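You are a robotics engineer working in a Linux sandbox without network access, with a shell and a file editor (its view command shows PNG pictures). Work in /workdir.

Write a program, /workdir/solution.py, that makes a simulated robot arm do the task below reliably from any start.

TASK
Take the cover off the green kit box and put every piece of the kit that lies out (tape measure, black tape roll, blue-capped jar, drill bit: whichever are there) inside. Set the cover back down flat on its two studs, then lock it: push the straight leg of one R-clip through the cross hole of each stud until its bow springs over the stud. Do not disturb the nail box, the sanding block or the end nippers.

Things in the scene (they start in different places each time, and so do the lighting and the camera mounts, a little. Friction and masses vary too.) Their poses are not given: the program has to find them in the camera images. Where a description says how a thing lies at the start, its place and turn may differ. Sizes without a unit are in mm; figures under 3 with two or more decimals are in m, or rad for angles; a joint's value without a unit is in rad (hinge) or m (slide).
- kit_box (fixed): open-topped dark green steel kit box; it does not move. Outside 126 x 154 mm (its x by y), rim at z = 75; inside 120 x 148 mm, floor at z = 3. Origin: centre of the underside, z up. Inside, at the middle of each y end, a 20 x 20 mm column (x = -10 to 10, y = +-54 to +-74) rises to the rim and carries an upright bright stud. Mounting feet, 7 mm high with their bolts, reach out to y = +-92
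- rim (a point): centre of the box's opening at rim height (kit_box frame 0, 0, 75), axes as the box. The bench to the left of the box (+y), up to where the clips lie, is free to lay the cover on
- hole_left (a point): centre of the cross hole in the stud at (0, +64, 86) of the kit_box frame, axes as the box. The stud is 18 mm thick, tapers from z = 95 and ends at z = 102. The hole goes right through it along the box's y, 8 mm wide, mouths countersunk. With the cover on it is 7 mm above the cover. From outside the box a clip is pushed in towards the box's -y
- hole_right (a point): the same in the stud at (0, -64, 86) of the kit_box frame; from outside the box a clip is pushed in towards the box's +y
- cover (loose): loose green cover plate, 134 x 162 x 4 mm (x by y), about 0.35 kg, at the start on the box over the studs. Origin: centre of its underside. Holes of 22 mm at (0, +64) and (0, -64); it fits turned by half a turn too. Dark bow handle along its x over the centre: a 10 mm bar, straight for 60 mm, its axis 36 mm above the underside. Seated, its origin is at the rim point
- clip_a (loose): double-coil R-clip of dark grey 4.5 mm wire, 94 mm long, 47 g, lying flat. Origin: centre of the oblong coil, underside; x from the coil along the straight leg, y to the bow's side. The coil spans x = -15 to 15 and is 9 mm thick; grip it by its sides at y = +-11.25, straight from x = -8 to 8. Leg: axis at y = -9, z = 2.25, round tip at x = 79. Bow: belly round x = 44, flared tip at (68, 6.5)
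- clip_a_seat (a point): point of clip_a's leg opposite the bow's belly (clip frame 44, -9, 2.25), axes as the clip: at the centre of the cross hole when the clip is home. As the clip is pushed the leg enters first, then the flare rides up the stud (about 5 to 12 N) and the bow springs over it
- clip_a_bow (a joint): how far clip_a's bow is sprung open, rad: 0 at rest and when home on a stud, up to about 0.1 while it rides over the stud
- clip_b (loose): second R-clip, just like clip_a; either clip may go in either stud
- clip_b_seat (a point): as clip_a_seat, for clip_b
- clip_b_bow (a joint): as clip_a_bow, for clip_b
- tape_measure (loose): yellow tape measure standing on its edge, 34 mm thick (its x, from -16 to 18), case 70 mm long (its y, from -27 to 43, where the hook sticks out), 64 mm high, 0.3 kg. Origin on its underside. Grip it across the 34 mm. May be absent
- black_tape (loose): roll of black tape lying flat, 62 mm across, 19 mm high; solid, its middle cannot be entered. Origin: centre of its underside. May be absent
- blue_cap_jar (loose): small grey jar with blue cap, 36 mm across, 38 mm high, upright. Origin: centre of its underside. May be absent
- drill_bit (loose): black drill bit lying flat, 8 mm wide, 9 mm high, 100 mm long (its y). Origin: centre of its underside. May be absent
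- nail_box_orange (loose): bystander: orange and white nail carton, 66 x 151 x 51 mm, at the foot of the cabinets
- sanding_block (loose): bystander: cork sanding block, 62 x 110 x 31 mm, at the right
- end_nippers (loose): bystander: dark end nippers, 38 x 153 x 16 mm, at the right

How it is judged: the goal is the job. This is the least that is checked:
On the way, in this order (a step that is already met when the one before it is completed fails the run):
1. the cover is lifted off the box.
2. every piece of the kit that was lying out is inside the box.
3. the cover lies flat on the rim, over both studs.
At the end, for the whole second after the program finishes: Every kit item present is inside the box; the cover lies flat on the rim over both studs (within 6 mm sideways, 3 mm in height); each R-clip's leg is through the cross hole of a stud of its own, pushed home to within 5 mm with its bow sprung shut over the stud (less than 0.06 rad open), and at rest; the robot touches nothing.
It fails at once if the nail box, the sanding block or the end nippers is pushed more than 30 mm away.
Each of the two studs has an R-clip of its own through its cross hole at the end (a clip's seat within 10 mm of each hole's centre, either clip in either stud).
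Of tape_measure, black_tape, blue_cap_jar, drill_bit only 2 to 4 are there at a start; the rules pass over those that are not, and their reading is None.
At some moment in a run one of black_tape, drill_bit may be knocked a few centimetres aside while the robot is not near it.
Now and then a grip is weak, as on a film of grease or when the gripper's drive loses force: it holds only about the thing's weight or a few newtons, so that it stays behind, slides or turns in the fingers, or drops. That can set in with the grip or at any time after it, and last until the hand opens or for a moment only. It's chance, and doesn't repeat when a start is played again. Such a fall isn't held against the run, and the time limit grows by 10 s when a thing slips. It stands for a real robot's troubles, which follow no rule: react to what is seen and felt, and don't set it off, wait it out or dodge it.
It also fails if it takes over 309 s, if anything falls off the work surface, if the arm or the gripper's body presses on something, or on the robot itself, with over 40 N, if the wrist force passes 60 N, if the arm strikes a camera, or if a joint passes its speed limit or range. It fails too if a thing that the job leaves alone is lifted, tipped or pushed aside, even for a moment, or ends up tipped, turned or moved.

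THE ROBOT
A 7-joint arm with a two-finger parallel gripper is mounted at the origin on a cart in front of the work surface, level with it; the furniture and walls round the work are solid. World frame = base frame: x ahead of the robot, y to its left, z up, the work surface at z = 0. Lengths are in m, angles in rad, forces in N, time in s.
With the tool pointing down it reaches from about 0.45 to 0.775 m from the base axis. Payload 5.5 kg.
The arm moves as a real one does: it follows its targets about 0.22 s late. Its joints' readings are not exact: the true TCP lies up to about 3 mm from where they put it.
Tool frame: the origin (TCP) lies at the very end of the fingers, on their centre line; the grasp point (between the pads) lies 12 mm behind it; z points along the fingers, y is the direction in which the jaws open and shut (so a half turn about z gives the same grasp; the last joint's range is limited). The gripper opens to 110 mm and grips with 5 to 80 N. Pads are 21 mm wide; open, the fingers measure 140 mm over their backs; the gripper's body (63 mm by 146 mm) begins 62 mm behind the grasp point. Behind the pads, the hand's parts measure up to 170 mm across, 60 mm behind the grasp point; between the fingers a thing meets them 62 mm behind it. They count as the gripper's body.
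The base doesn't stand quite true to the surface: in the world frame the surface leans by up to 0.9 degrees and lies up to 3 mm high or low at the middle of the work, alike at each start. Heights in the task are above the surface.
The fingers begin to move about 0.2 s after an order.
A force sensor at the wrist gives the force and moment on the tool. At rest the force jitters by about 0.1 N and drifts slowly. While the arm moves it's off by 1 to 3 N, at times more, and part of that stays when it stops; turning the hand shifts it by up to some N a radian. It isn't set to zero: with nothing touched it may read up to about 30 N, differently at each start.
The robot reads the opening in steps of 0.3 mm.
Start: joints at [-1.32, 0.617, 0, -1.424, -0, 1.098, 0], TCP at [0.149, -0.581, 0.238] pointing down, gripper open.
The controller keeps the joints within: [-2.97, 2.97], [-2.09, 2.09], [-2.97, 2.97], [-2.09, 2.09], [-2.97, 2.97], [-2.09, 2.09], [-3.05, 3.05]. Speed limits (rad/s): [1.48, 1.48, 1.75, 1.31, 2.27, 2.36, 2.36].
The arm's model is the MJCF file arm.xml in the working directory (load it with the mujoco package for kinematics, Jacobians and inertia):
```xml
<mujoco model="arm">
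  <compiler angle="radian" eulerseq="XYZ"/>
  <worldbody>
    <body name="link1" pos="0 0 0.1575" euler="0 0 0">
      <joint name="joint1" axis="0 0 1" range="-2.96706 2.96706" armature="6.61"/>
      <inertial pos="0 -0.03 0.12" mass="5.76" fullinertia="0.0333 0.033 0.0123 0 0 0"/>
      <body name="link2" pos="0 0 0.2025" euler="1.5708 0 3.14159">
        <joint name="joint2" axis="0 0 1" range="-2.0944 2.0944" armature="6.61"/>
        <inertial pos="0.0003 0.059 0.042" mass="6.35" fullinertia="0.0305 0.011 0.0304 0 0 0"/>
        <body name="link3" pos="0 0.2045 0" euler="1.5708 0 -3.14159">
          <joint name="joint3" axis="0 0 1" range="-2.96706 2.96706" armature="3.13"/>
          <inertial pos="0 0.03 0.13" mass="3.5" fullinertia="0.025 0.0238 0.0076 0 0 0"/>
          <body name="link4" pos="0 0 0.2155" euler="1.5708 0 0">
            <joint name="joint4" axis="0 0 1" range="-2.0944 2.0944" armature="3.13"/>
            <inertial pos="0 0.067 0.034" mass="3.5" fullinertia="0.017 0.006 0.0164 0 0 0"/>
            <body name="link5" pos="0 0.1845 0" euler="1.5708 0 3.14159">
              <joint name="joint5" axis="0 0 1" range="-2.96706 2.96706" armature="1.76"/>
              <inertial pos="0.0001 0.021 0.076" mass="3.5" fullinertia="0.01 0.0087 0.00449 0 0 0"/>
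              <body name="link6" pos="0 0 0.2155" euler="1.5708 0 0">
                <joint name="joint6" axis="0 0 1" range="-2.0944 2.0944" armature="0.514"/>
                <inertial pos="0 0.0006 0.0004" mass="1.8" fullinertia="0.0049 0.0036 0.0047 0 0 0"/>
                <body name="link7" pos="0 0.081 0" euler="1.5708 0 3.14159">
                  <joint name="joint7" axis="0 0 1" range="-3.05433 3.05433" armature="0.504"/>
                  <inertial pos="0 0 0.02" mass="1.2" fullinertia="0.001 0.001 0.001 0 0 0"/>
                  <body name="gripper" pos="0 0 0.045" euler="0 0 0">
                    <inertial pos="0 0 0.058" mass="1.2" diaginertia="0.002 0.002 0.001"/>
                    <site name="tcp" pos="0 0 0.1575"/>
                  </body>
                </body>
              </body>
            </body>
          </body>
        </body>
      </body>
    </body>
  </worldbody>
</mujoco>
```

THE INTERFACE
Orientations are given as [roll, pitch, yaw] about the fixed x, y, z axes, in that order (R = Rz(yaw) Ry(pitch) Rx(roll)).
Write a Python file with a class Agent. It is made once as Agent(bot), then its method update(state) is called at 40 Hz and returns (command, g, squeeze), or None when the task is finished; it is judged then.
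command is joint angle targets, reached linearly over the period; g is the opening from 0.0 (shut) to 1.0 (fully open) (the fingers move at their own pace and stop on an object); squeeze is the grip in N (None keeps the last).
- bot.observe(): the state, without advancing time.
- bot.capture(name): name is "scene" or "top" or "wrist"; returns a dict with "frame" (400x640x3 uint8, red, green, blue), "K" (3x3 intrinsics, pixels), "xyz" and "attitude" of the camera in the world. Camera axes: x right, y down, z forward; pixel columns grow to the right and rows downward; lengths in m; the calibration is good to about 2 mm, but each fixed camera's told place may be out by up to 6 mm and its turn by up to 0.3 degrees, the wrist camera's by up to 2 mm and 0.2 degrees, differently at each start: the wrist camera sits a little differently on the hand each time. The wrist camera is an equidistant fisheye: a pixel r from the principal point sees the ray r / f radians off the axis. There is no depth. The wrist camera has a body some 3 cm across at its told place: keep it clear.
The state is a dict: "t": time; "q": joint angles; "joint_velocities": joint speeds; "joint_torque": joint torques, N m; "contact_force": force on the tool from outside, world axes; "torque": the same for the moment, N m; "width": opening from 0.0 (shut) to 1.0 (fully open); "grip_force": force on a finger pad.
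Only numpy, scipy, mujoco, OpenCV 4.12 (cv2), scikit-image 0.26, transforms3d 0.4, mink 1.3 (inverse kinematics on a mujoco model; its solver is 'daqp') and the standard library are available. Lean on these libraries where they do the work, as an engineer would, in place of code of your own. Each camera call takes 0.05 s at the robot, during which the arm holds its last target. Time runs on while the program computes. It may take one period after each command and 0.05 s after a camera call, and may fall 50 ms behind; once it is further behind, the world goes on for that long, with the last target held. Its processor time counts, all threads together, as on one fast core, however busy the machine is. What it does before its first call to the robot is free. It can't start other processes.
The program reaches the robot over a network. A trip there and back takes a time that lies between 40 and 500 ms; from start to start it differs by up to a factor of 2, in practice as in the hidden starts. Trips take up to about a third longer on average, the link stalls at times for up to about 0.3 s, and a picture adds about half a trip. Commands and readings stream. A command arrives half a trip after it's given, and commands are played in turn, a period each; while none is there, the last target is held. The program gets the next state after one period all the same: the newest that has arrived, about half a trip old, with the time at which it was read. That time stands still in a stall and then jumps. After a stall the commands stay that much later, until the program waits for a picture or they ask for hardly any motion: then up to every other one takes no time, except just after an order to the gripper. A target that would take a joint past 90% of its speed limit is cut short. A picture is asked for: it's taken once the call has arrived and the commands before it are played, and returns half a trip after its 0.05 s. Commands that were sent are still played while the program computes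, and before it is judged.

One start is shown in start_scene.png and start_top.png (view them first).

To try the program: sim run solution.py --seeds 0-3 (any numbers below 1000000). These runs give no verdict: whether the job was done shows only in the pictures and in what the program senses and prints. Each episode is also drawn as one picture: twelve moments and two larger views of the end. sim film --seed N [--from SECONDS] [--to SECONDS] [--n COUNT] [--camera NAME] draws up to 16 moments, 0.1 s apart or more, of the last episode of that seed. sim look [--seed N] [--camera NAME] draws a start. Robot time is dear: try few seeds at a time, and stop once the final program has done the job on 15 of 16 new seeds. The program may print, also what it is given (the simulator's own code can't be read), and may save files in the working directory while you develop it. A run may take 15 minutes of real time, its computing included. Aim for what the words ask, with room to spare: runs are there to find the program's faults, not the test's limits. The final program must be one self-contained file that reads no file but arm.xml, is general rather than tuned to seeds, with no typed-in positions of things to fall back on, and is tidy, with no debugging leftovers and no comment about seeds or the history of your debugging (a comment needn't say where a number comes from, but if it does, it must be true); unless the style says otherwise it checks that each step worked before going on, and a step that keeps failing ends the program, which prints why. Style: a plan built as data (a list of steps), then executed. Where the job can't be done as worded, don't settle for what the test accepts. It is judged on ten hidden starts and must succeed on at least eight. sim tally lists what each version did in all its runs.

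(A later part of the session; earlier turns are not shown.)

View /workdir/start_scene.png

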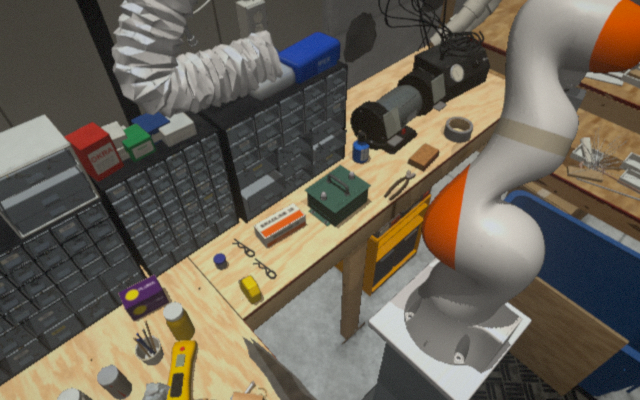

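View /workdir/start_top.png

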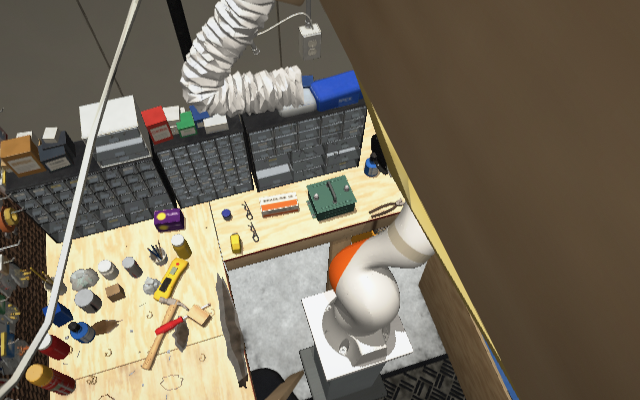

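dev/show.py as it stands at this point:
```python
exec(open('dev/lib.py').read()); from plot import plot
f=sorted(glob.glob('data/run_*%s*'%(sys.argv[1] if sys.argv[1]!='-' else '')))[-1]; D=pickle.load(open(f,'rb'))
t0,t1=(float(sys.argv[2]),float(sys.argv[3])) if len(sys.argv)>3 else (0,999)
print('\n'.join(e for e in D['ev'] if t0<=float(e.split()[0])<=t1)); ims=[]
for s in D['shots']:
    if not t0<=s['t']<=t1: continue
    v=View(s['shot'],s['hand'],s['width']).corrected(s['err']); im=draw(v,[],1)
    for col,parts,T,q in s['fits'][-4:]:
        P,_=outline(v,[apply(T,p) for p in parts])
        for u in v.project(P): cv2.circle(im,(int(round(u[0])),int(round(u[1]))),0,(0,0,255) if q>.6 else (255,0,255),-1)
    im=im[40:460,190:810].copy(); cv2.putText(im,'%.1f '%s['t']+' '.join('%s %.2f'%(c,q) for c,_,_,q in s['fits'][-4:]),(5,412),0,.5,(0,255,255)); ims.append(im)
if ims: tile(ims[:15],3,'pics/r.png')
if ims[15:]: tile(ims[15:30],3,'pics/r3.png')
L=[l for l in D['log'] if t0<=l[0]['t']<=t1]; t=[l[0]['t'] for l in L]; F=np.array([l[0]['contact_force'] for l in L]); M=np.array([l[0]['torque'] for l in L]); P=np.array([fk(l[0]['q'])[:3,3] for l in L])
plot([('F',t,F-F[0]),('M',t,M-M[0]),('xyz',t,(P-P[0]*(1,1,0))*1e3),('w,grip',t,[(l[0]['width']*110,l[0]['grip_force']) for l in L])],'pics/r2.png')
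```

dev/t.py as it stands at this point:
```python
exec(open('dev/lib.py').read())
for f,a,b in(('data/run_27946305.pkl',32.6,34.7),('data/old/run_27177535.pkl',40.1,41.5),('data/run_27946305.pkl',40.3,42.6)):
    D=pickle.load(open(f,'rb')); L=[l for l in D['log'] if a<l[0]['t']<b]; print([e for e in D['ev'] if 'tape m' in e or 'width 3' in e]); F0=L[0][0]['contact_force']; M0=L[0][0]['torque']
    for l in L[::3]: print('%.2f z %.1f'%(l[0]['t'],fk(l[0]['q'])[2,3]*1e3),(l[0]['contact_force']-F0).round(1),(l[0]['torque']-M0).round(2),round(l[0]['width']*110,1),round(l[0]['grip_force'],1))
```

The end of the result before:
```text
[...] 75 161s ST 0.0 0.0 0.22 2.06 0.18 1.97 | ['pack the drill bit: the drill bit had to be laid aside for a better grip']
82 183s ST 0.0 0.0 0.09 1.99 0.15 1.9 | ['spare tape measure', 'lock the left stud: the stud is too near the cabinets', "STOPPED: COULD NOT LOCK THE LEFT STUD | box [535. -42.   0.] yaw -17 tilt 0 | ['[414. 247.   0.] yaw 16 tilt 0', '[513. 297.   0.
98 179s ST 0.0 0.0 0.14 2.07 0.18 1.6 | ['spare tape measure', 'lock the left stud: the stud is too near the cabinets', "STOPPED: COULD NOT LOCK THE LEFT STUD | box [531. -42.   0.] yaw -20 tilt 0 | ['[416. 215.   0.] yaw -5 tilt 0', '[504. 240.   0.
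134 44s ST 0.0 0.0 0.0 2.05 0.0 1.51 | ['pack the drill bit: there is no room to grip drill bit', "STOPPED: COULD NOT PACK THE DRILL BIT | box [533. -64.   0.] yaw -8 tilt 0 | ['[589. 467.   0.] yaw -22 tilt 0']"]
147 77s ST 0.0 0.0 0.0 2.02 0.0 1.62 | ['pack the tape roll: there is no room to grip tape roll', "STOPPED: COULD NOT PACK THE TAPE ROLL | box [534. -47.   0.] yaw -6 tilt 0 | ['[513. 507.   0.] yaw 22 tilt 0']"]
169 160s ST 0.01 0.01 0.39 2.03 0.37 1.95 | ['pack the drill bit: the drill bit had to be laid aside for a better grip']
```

```bash
cd /workdir && md5sum solution.py && sim run solution.py --seeds 100-103 2>&1 | tee data/final_a.txt
```

```text
317d85543a0392acc5756a8c9a507e79  solution.py
seed 100: ran (88.4 s, 7.57 s of it while the program computed)
  peaks (forces smoothed over 0.04 s; joint_speed as a share of its limit): {'wrist_N': 9.97, 'joint_speed': 0.68}
  printed:
      0.0 s  survey the bench
      lying out: drill bit, jar, tape measure, tape roll
      7.8 s  take the cover off
     27.1 s  pack the tape measure
     45.9 s  pack the tape roll
     62.0 s  pack the drill bit
     64.0 s    failed: there is no room to grip drill bit
     64.0 s  pack the jar
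     79.3 s  pack the drill bit
     81.4 s    failed: there is no room to grip drill bit
     82.8 s    failed: there is no room to grip drill bit
     84.0 s    failed: there is no room to grip drill bit
     85.2 s    failed: there is no room to grip drill bit
     86.5 s    failed: there is no room to grip drill bit
     86.5 s  stopped: could not pack the drill bit
seed 101: ran (176.42 s, 4.85 s of it while the program computed)
  peaks (forces smoothed over 0.04 s; joint_speed as a share of its limit): {'wrist_N': 21.1, 'joint_speed': 0.67}
  printed:
      0.0 s  survey the bench
      lying out: drill bit, jar, tape roll
      7.8 s  take the cover off
     26.3 s  pack the tape measure
     26.3 s  pack the tape roll
     44.6 s  pack the drill bit
     69.7 s  pack the jar
     85.4 s  pack what is left
     88.8 s  put the cover on
    106.2 s  lock the right stud
      the clip is 0.6 mm from home
    139.5 s  lock the left stud
      the clip is 0.7 mm from home
    172.1 s  withdraw
    175.0 s  done: the kit is packed and locked
seed 102: ran (158.37 s, 4.67 s of it while the program computed)
  peaks (forces smoothed over 0.04 s; joint_speed as a share of its limit): {'wrist_N': 15.07, 'joint_speed': 0.67}
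  printed:
      0.0 s  survey the bench
      lying out: drill bit, jar
      8.1 s  take the cover off
     26.5 s  pack the tape measure
     26.5 s  pack the tape roll
     26.5 s  pack the drill bit
     45.1 s  pack the jar
     63.2 s  pack what is left
     66.3 s  put the cover on
     83.4 s  lock the right stud
      the clip is 0.2 mm from home
    117.2 s  lock the left stud
      the clip is 1.5 mm from home
    153.6 s  withdraw
    156.9 s  done: the kit is packed and locked
seed 103: ran (59.06 s, 3.38 s of it while the program computed)
  peaks (forces smoothed over 0.04 s; joint_speed as a share of its limit): {'wrist_N': 13.36, 'joint_speed': 0.67}
  printed:
      0.0 s  survey the bench
      lying out: drill bit, jar
      8.0 s  take the cover off
     17.1 s    failed: the thing has slipped out of the jaws
     31.7 s  pack the tape measure
     31.7 s  pack the tape roll
     31.7 s  pack the drill bit
     34.5 s    failed: there is no room to grip drill bit
     34.5 s  pack the jar
     50.5 s  pack the drill bit
     54.5 s    failed: there is no room to grip drill bit
     55.4 s    failed: there is no room to grip drill bit
     56.2 s    failed: there is no room to grip drill bit
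     56.9 s    failed: there is no room to grip drill bit
     57.4 s    failed: there is no room to grip drill bit
     57.4 s  stopped: could not pack the drill bit
seed 100 drawn, picture: /workdir/pics/film_44_100.png
seed 101 drawn, picture: /workdir/pics/film_44_101.png
seed 102 drawn, picture: /workdir/pics/film_44_102.png
seed 103 drawn, picture: /workdir/pics/film_44_103.png
4 run
```

View /workdir/pics/film_44_100.png

View /workdir/pics/film_44_103.png

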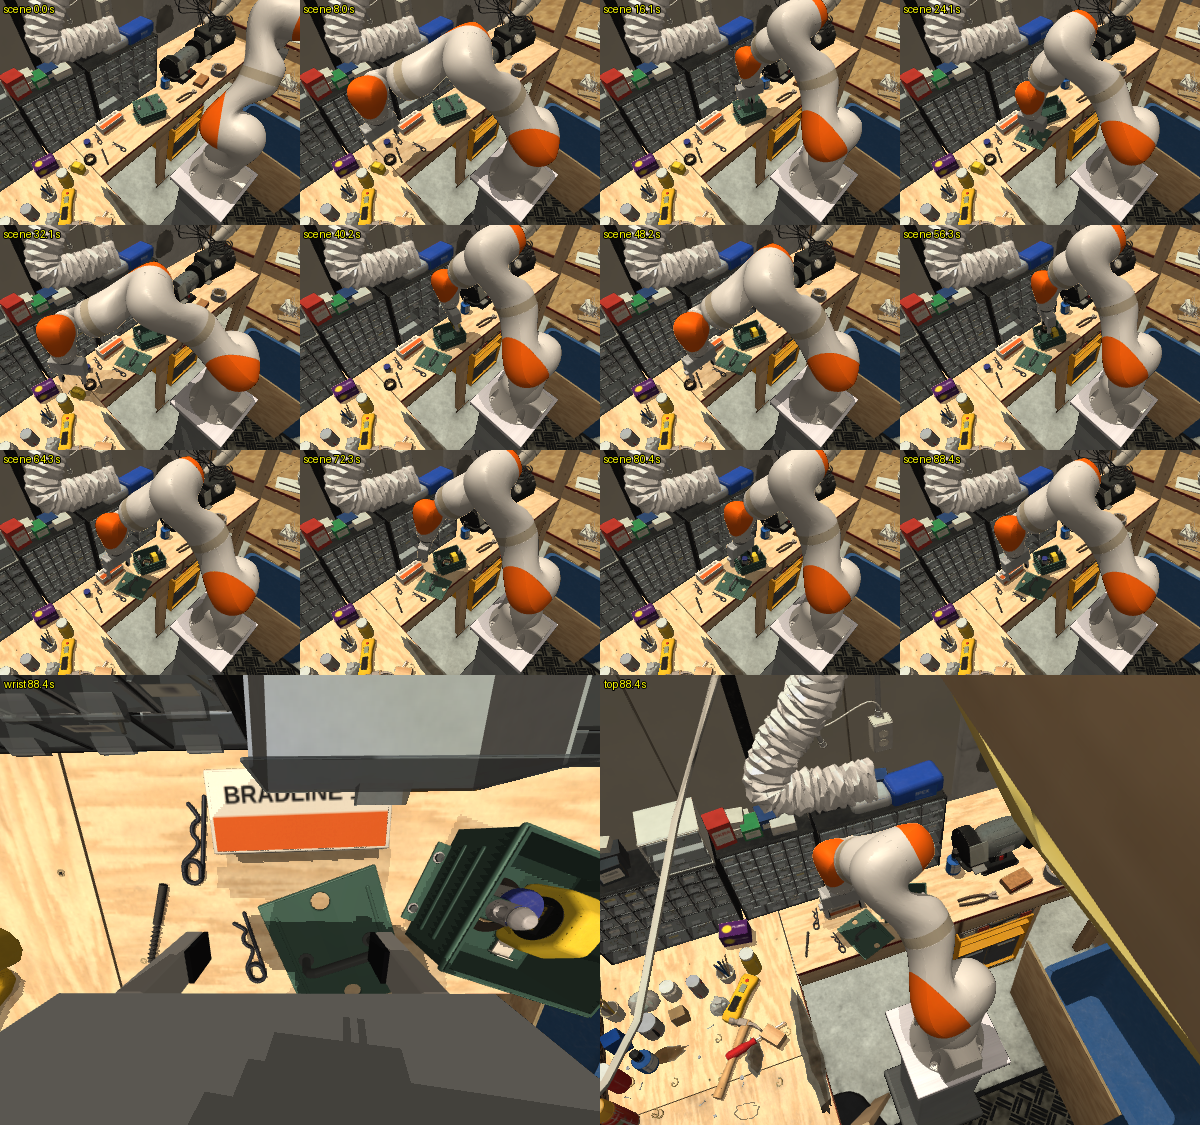

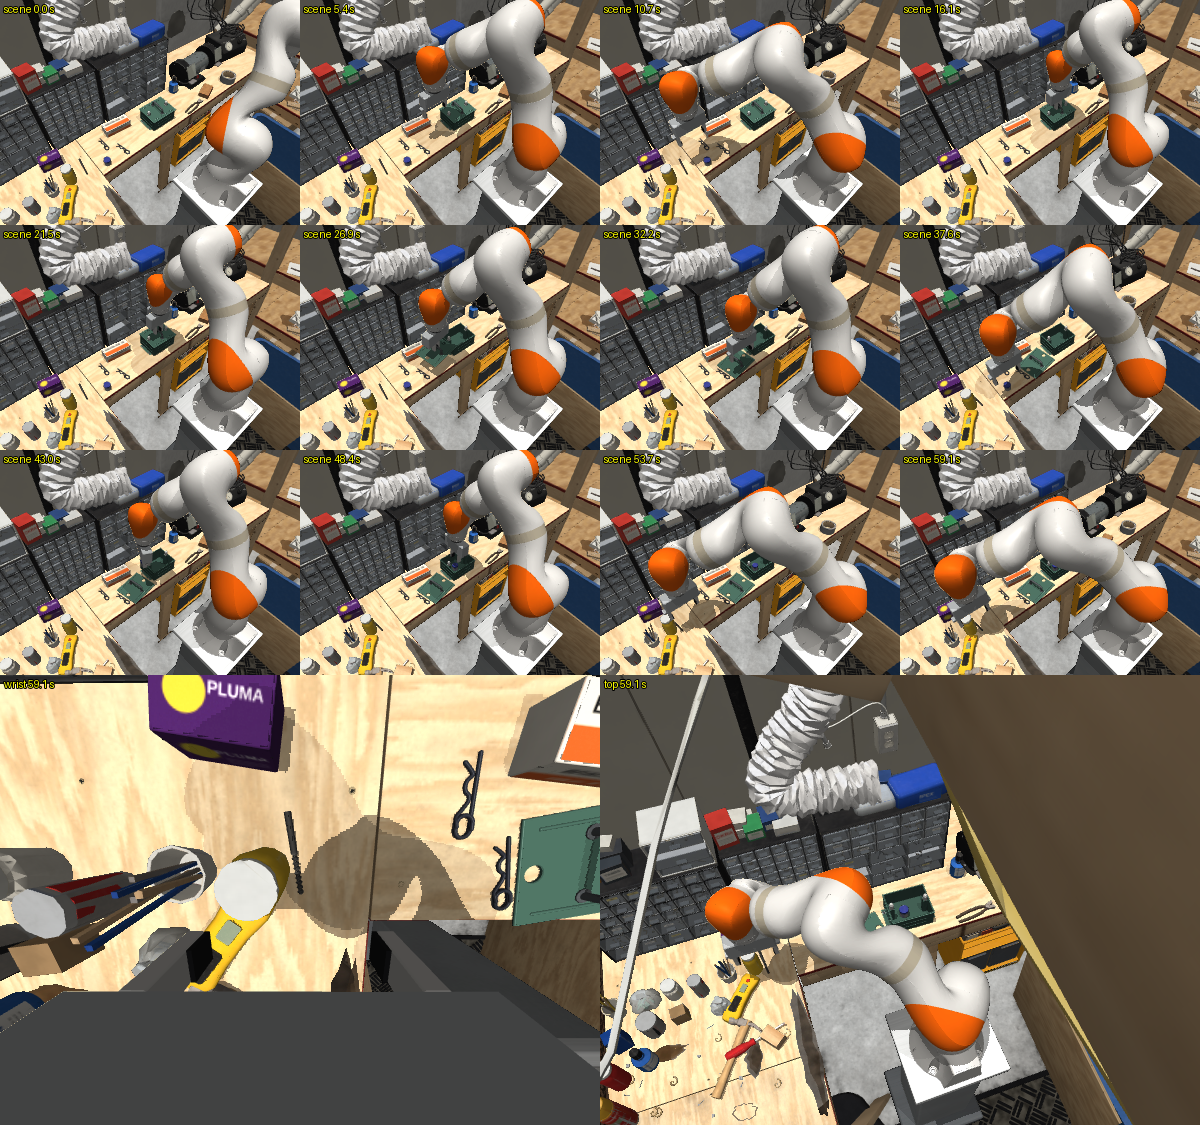

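```bash
cd /workdir && (cat dev/sol_dev.py dev/inject.py; echo "keep('survey','cover off','pack the drill'); FAULTS=[]; PLAN[-1]=replace(PLAN[-1],tries=1); Job.pick_=Job.pick; Job.pick=lambda s,n,g:(s.pick_(n,g) if n=='cover' else 1/0)") > dev/test_bit.py; sim run dev/test_bit.py --seeds 100,103 | grep -v "^ *File\|^    [ a-z]*yield"; for t in $(ls -t data/run_* | head -2); do t=${t#data/run_}; t=${t%.pkl}; echo $t; python dev/show.py $t; cp pics/r.png pics/s_$t.png; done; ls -t pics/s_* | head -2 | (read a; read b; cp $a pics/a.png; cp $b pics/b.png)
```

View /workdir/pics/a.png

View /workdir/pics/b.png

```text
seed 100: ran (30.12 s, 3.7 s of it while the program computed)
  peaks (forces smoothed over 0.04 s; joint_speed as a share of its limit): {'wrist_N': 8.66, 'joint_speed': 0.66}
  printed:
      0.0 s  survey the bench
      lying out: drill bit, jar, tape measure, tape roll
      7.8 s  take the cover off
     26.3 s  pack the drill bit
     27.9 s    failed: there is no room to grip drill bit
     27.9 s  stopped: could not pack the drill bit
    TAG 37092245 mount [ 0.6 -0.  -0.1] yaw -0.5 rp [0. 0.] box [502.9 -50.2  -0.4] yaw -19.5 rp [0. 0.]
seed 103: ran (29.75 s, 2.5 s of it while the program computed)
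  peaks (forces smoothed over 0.04 s; joint_speed as a share of its limit): {'wrist_N': 12.96, 'joint_speed': 0.49}
  printed:
    Traceback (most recent call last):
    ZeroDivisionError: division by zero
      0.0 s  survey the bench
      lying out: drill bit, jar
      8.0 s  take the cover off
     25.0 s  pack the drill bit
    Traceback (most recent call last):
    ZeroDivisionError: division by zero
    
    TAG 37092279 mount [ 0.2  1.  -0.1] yaw -0.6 rp [0. 0.] box [490.3 -46.6  -0.2] yaw -1.7 rp [0. 0.]
seed 100 drawn, picture: /workdir/pics/film_46_100.png
seed 103 drawn, picture: /workdir/pics/film_46_103.png
2 run
37092245
13.7 pick cover cost 0.1 [502.2 -49.9  91.6] yaw -19.4 rp [0. 0.] open 27
16.5   at z 91.6 width 9.9 bench [-0.2 -6.6  0.6]
18.2 in hand [ -0.1  -0.  -16.6] yaw -0.4 rp [-0.3  0.4]
23.4 release cover [-107.3  147.7    1.9] yaw -50.5 rp [-0.  0.]
37092279
13.2 pick cover cost 0.0 [489.4 -46.5  91.5] yaw -1.6 rp [0. 0.] open 27
16.2   at z 91.5 width 9.9 bench [-0.5 -5.3 -1.4]
17.9 in hand [  0.3   0.1 -16.5] yaw -0.4 rp [-0.3  0.5]
22.9 release cover [-38.8 183.9   1.6] yaw 11.7 rp [-0.  0.]
```

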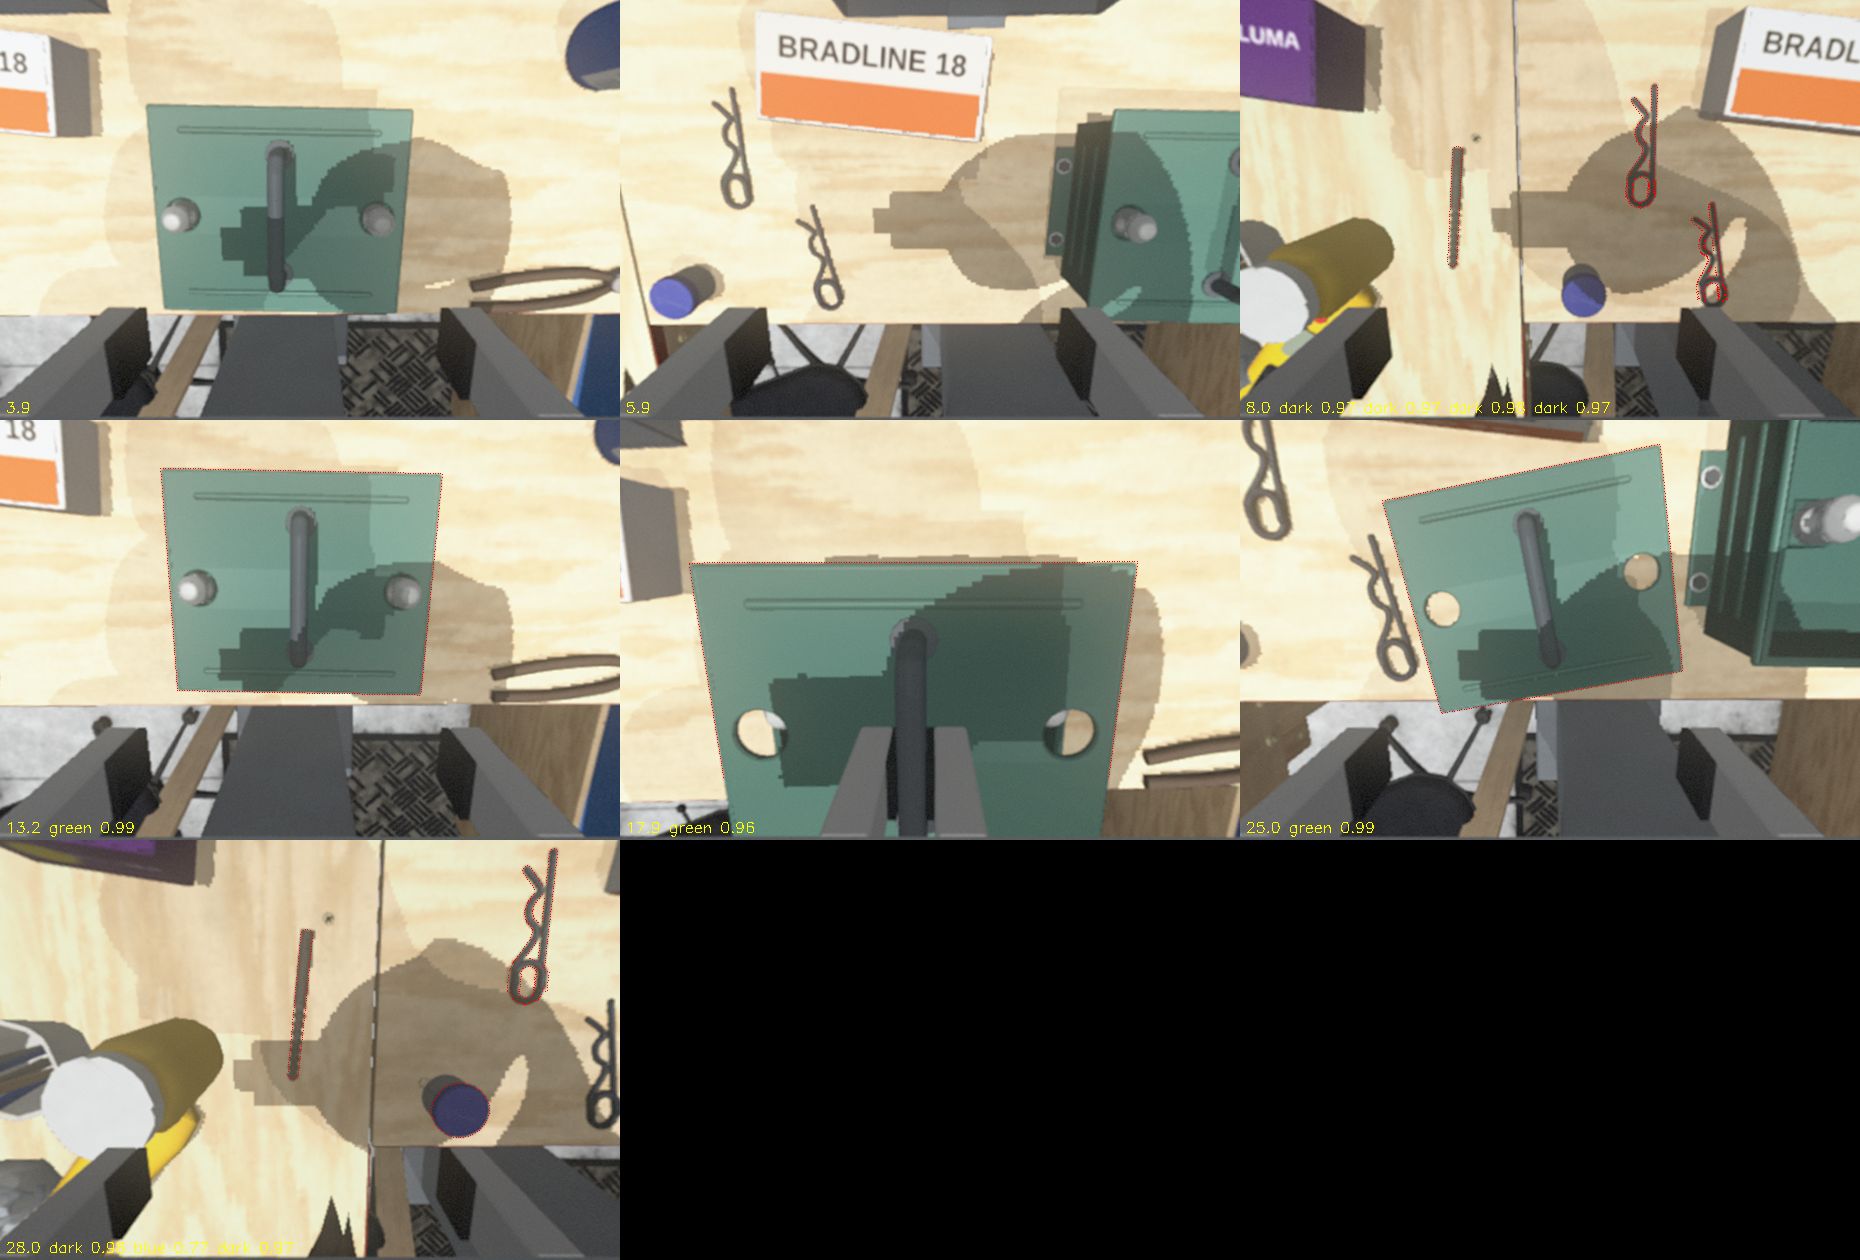

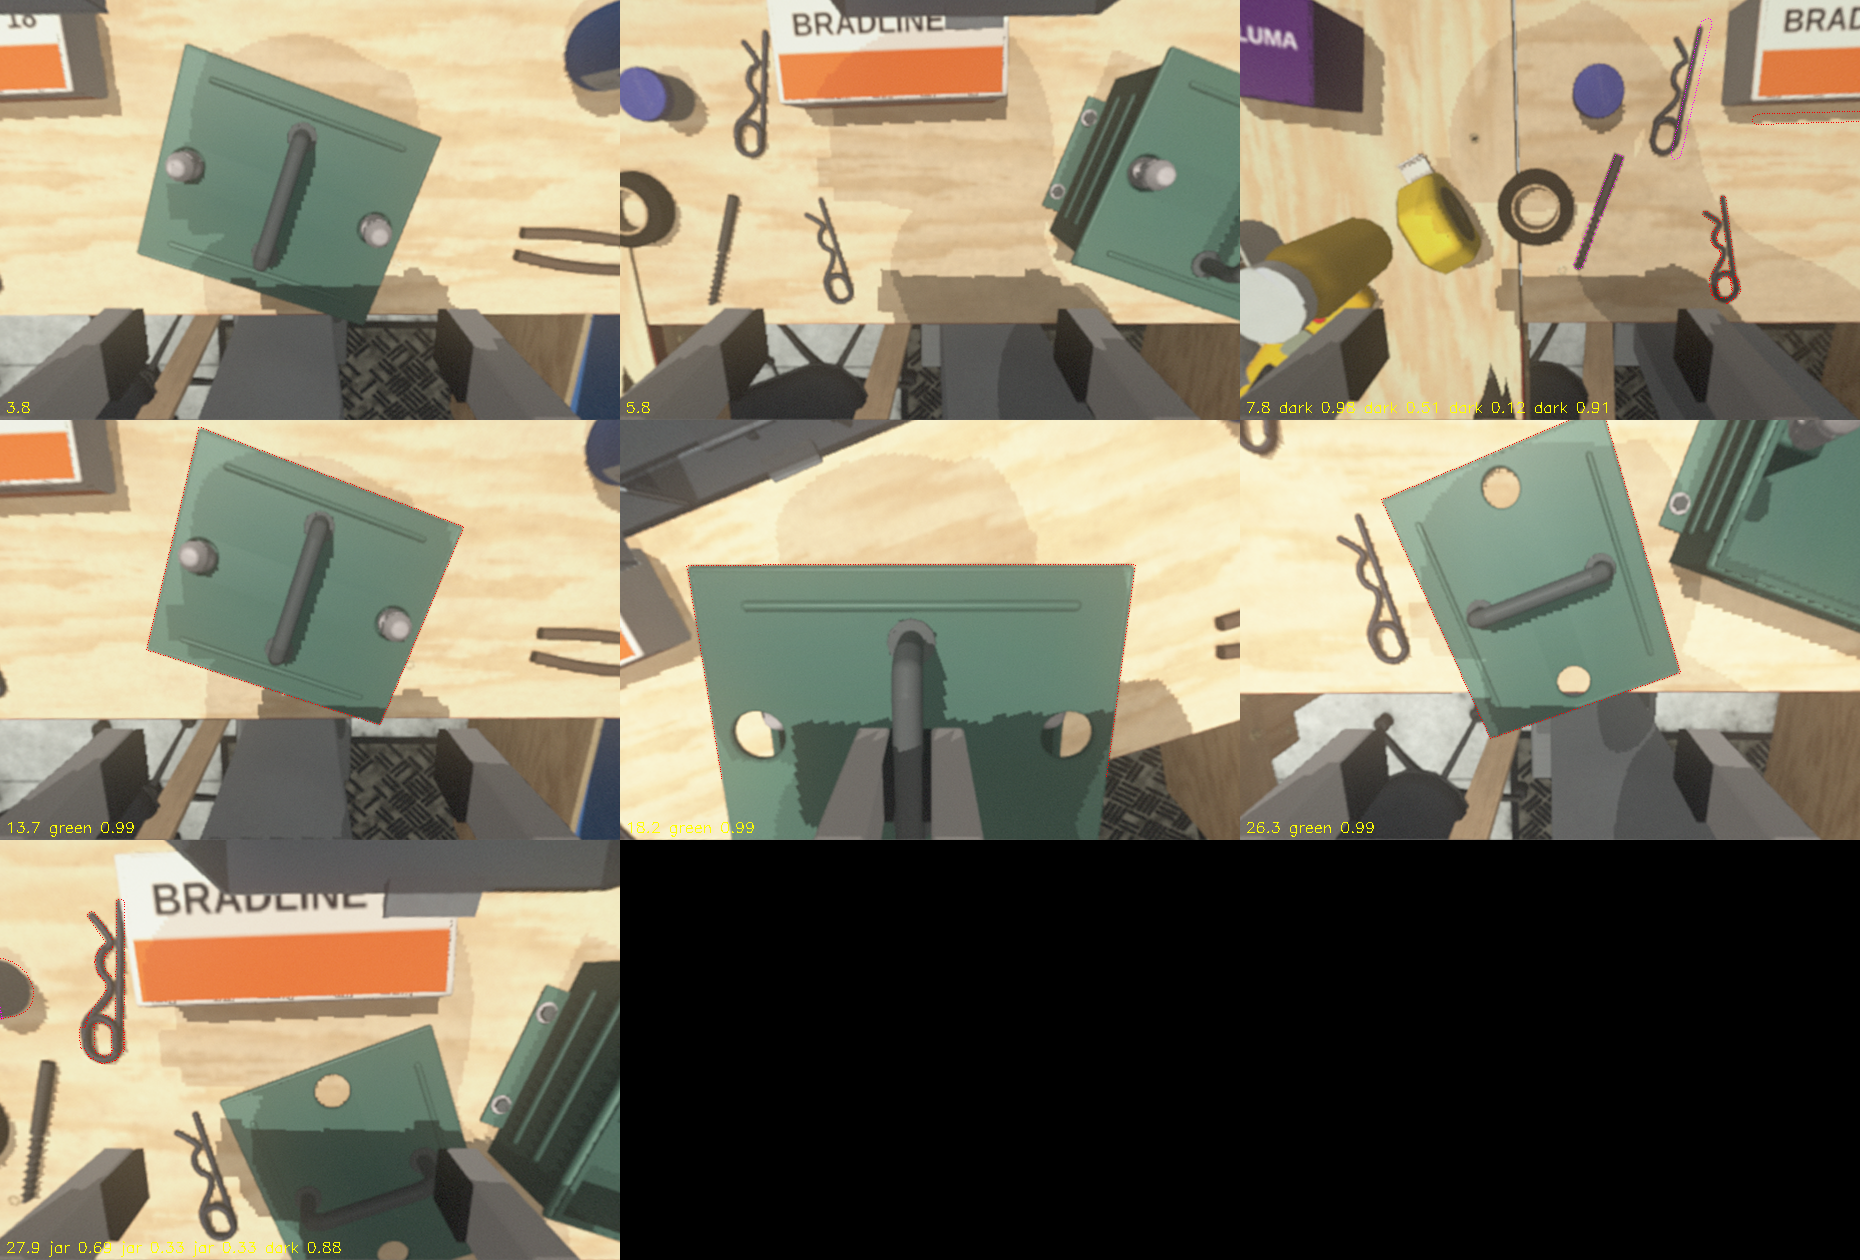

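```bash
cd /workdir && cat > dev/t_chroma.py <<'E'
exec(open('dev/lib.py').read())
for f in sorted(glob.glob('data/run_*')):
    D=pickle.load(open(f,'rb')); out=[]
    for s in D['shots']:
        fs=[x for x in s['fits'] if x[0]=='dark' and len(x[1])==1 and len(x[1][0])==100 and x[3]>.45]
        if not fs: continue
        v=View(s['shot'],s['hand'],s['width']).corrected(D['shots'][-1]['err'])
        seen=set()
        for x in fs:
            T=x[2]; k=tuple((T[:2,3]*100).round())
            if k in seen: continue
            seen.add(k)
            px=v.project(apply(T,np.linspace((-40,0,4.5),(40,0,4.5),21)*MM))[:,None]; c=np.median(sample(v.image,px)[:,0],0)
            o=np.percentile(sample(v.image,v.project(apply(T,np.vstack([np.linspace((-40,y,0),(40,y,0),21) for y in(-12,12)])*MM))[:,None])[:,0],75,axis=0)
            out.append('%.0fs y%.0f q%.2f ch%.2f/%.2f r%.0f/%.0f'%(s['t'],T[1,3]*1e3,x[3],(c[0]-c[2])/(c[0]+c[2]+6),(o[0]-o[2])/(o[0]+o[2]+6),c[0],o[0]))
    if out: print(f[-12:-4],' | '.join(out))
E
python dev/t_chroma.py
```

```text
31966748 8s y338 q0.99 ch0.01/0.23 r16/96 | 13s y339 q0.96 ch0.05/0.16 r33/238 | 93s y339 q1.00 ch0.03/0.21 r34/215
31968805 8s y371 q1.00 ch0.10/0.21 r54/199 | 13s y371 q0.88 ch0.04/0.14 r42/205
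31971600 8s y358 q0.98 ch0.21/0.24 r83/224 | 90s y419 q0.98 ch0.14/0.29 r51/208 | 107s y-15 q0.50 ch0.09/-0.03 r68/90 | 107s y-61 q0.53 ch0.10/-0.02 r73/97
32629900 8s y358 q0.98 ch0.21/0.24 r83/224 | 68s y419 q0.96 ch0.15/0.29 r52/209 | 86s y94 q0.89 ch0.12/-0.03 r75/96 | 87s y113 q1.00 ch0.08/-0.08 r71/85 | 90s y113 q0.92 ch0.12/0.00 r87/110 | 111s y-30 q0.75 ch0.09/-0.07 r77/73
32630136 8s y371 q0.99 ch0.05/0.21 r41/219 | 30s y372 q0.98 ch0.05/0.21 r22/212 | 47s y345 q0.96 ch0.05/0.21 r48/223 | 65s y-63 q1.00 ch0.03/-0.11 r51/83
32630480 8s y426 q0.98 ch0.02/0.22 r36/205 | 30s y426 q1.00 ch0.02/0.23 r41/202 | 37s y426 q1.00 ch0.02/0.23 r41/198 | 71s y426 q0.94 ch0.01/0.23 r23/196 | 90s y-102 q0.71 ch0.03/-0.11 r71/90
32631235 8s y371 q1.00 ch0.11/0.21 r55/199 | 13s y371 q0.88 ch0.05/0.14 r42/205 | 88s y371 q1.00 ch0.08/0.21 r44/185
33946653 8s y110 q0.69 ch0.27/0.18 r79/230
33946720 8s y342 q0.95 ch0.05/0.22 r46/216 | 61s y361 q0.89 ch0.05/0.21 r37/206 | 84s y-72 q0.75 ch0.05/-0.11 r73/47
33946800 8s y350 q1.00 ch-0.01/0.17 r32/235 | 28s y351 q0.95 ch0.03/0.18 r46/229 | 30s y350 q0.93 ch0.02/0.13 r61/247 | 48s y351 q0.96 ch0.02/0.20 r32/149 | 66s y-95 q0.72 ch0.03/-0.09 r71/126
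35104316 8s y338 q0.99 ch0.03/0.23 r17/97 | 13s y339 q0.96 ch0.05/0.16 r32/238
35104326 8s y350 q1.00 ch0.01/0.18 r34/235 | 27s y351 q0.95 ch0.03/0.18 r47/229 | 46s y350 q0.94 ch0.01/0.15 r56/246 | 64s y351 q0.93 ch0.03/0.21 r30/141 | 82s y-56 q0.79 ch0.01/0.06 r41/88
36236762 8s y338 q0.99 ch0.01/0.23 r16/96 | 13s y339 q0.97 ch0.05/0.16 r32/238
37092245 8s y334 q0.51 ch0.17/0.26 r60/212 | 8s y167 q0.91 ch0.28/0.24 r126/213 | 28s y172 q0.93 ch0.29/0.25 r119/228
37092279 8s y451 q0.97 ch0.13/0.10 r83/232 | 28s y452 q0.98 ch0.13/0.17 r74/221
```

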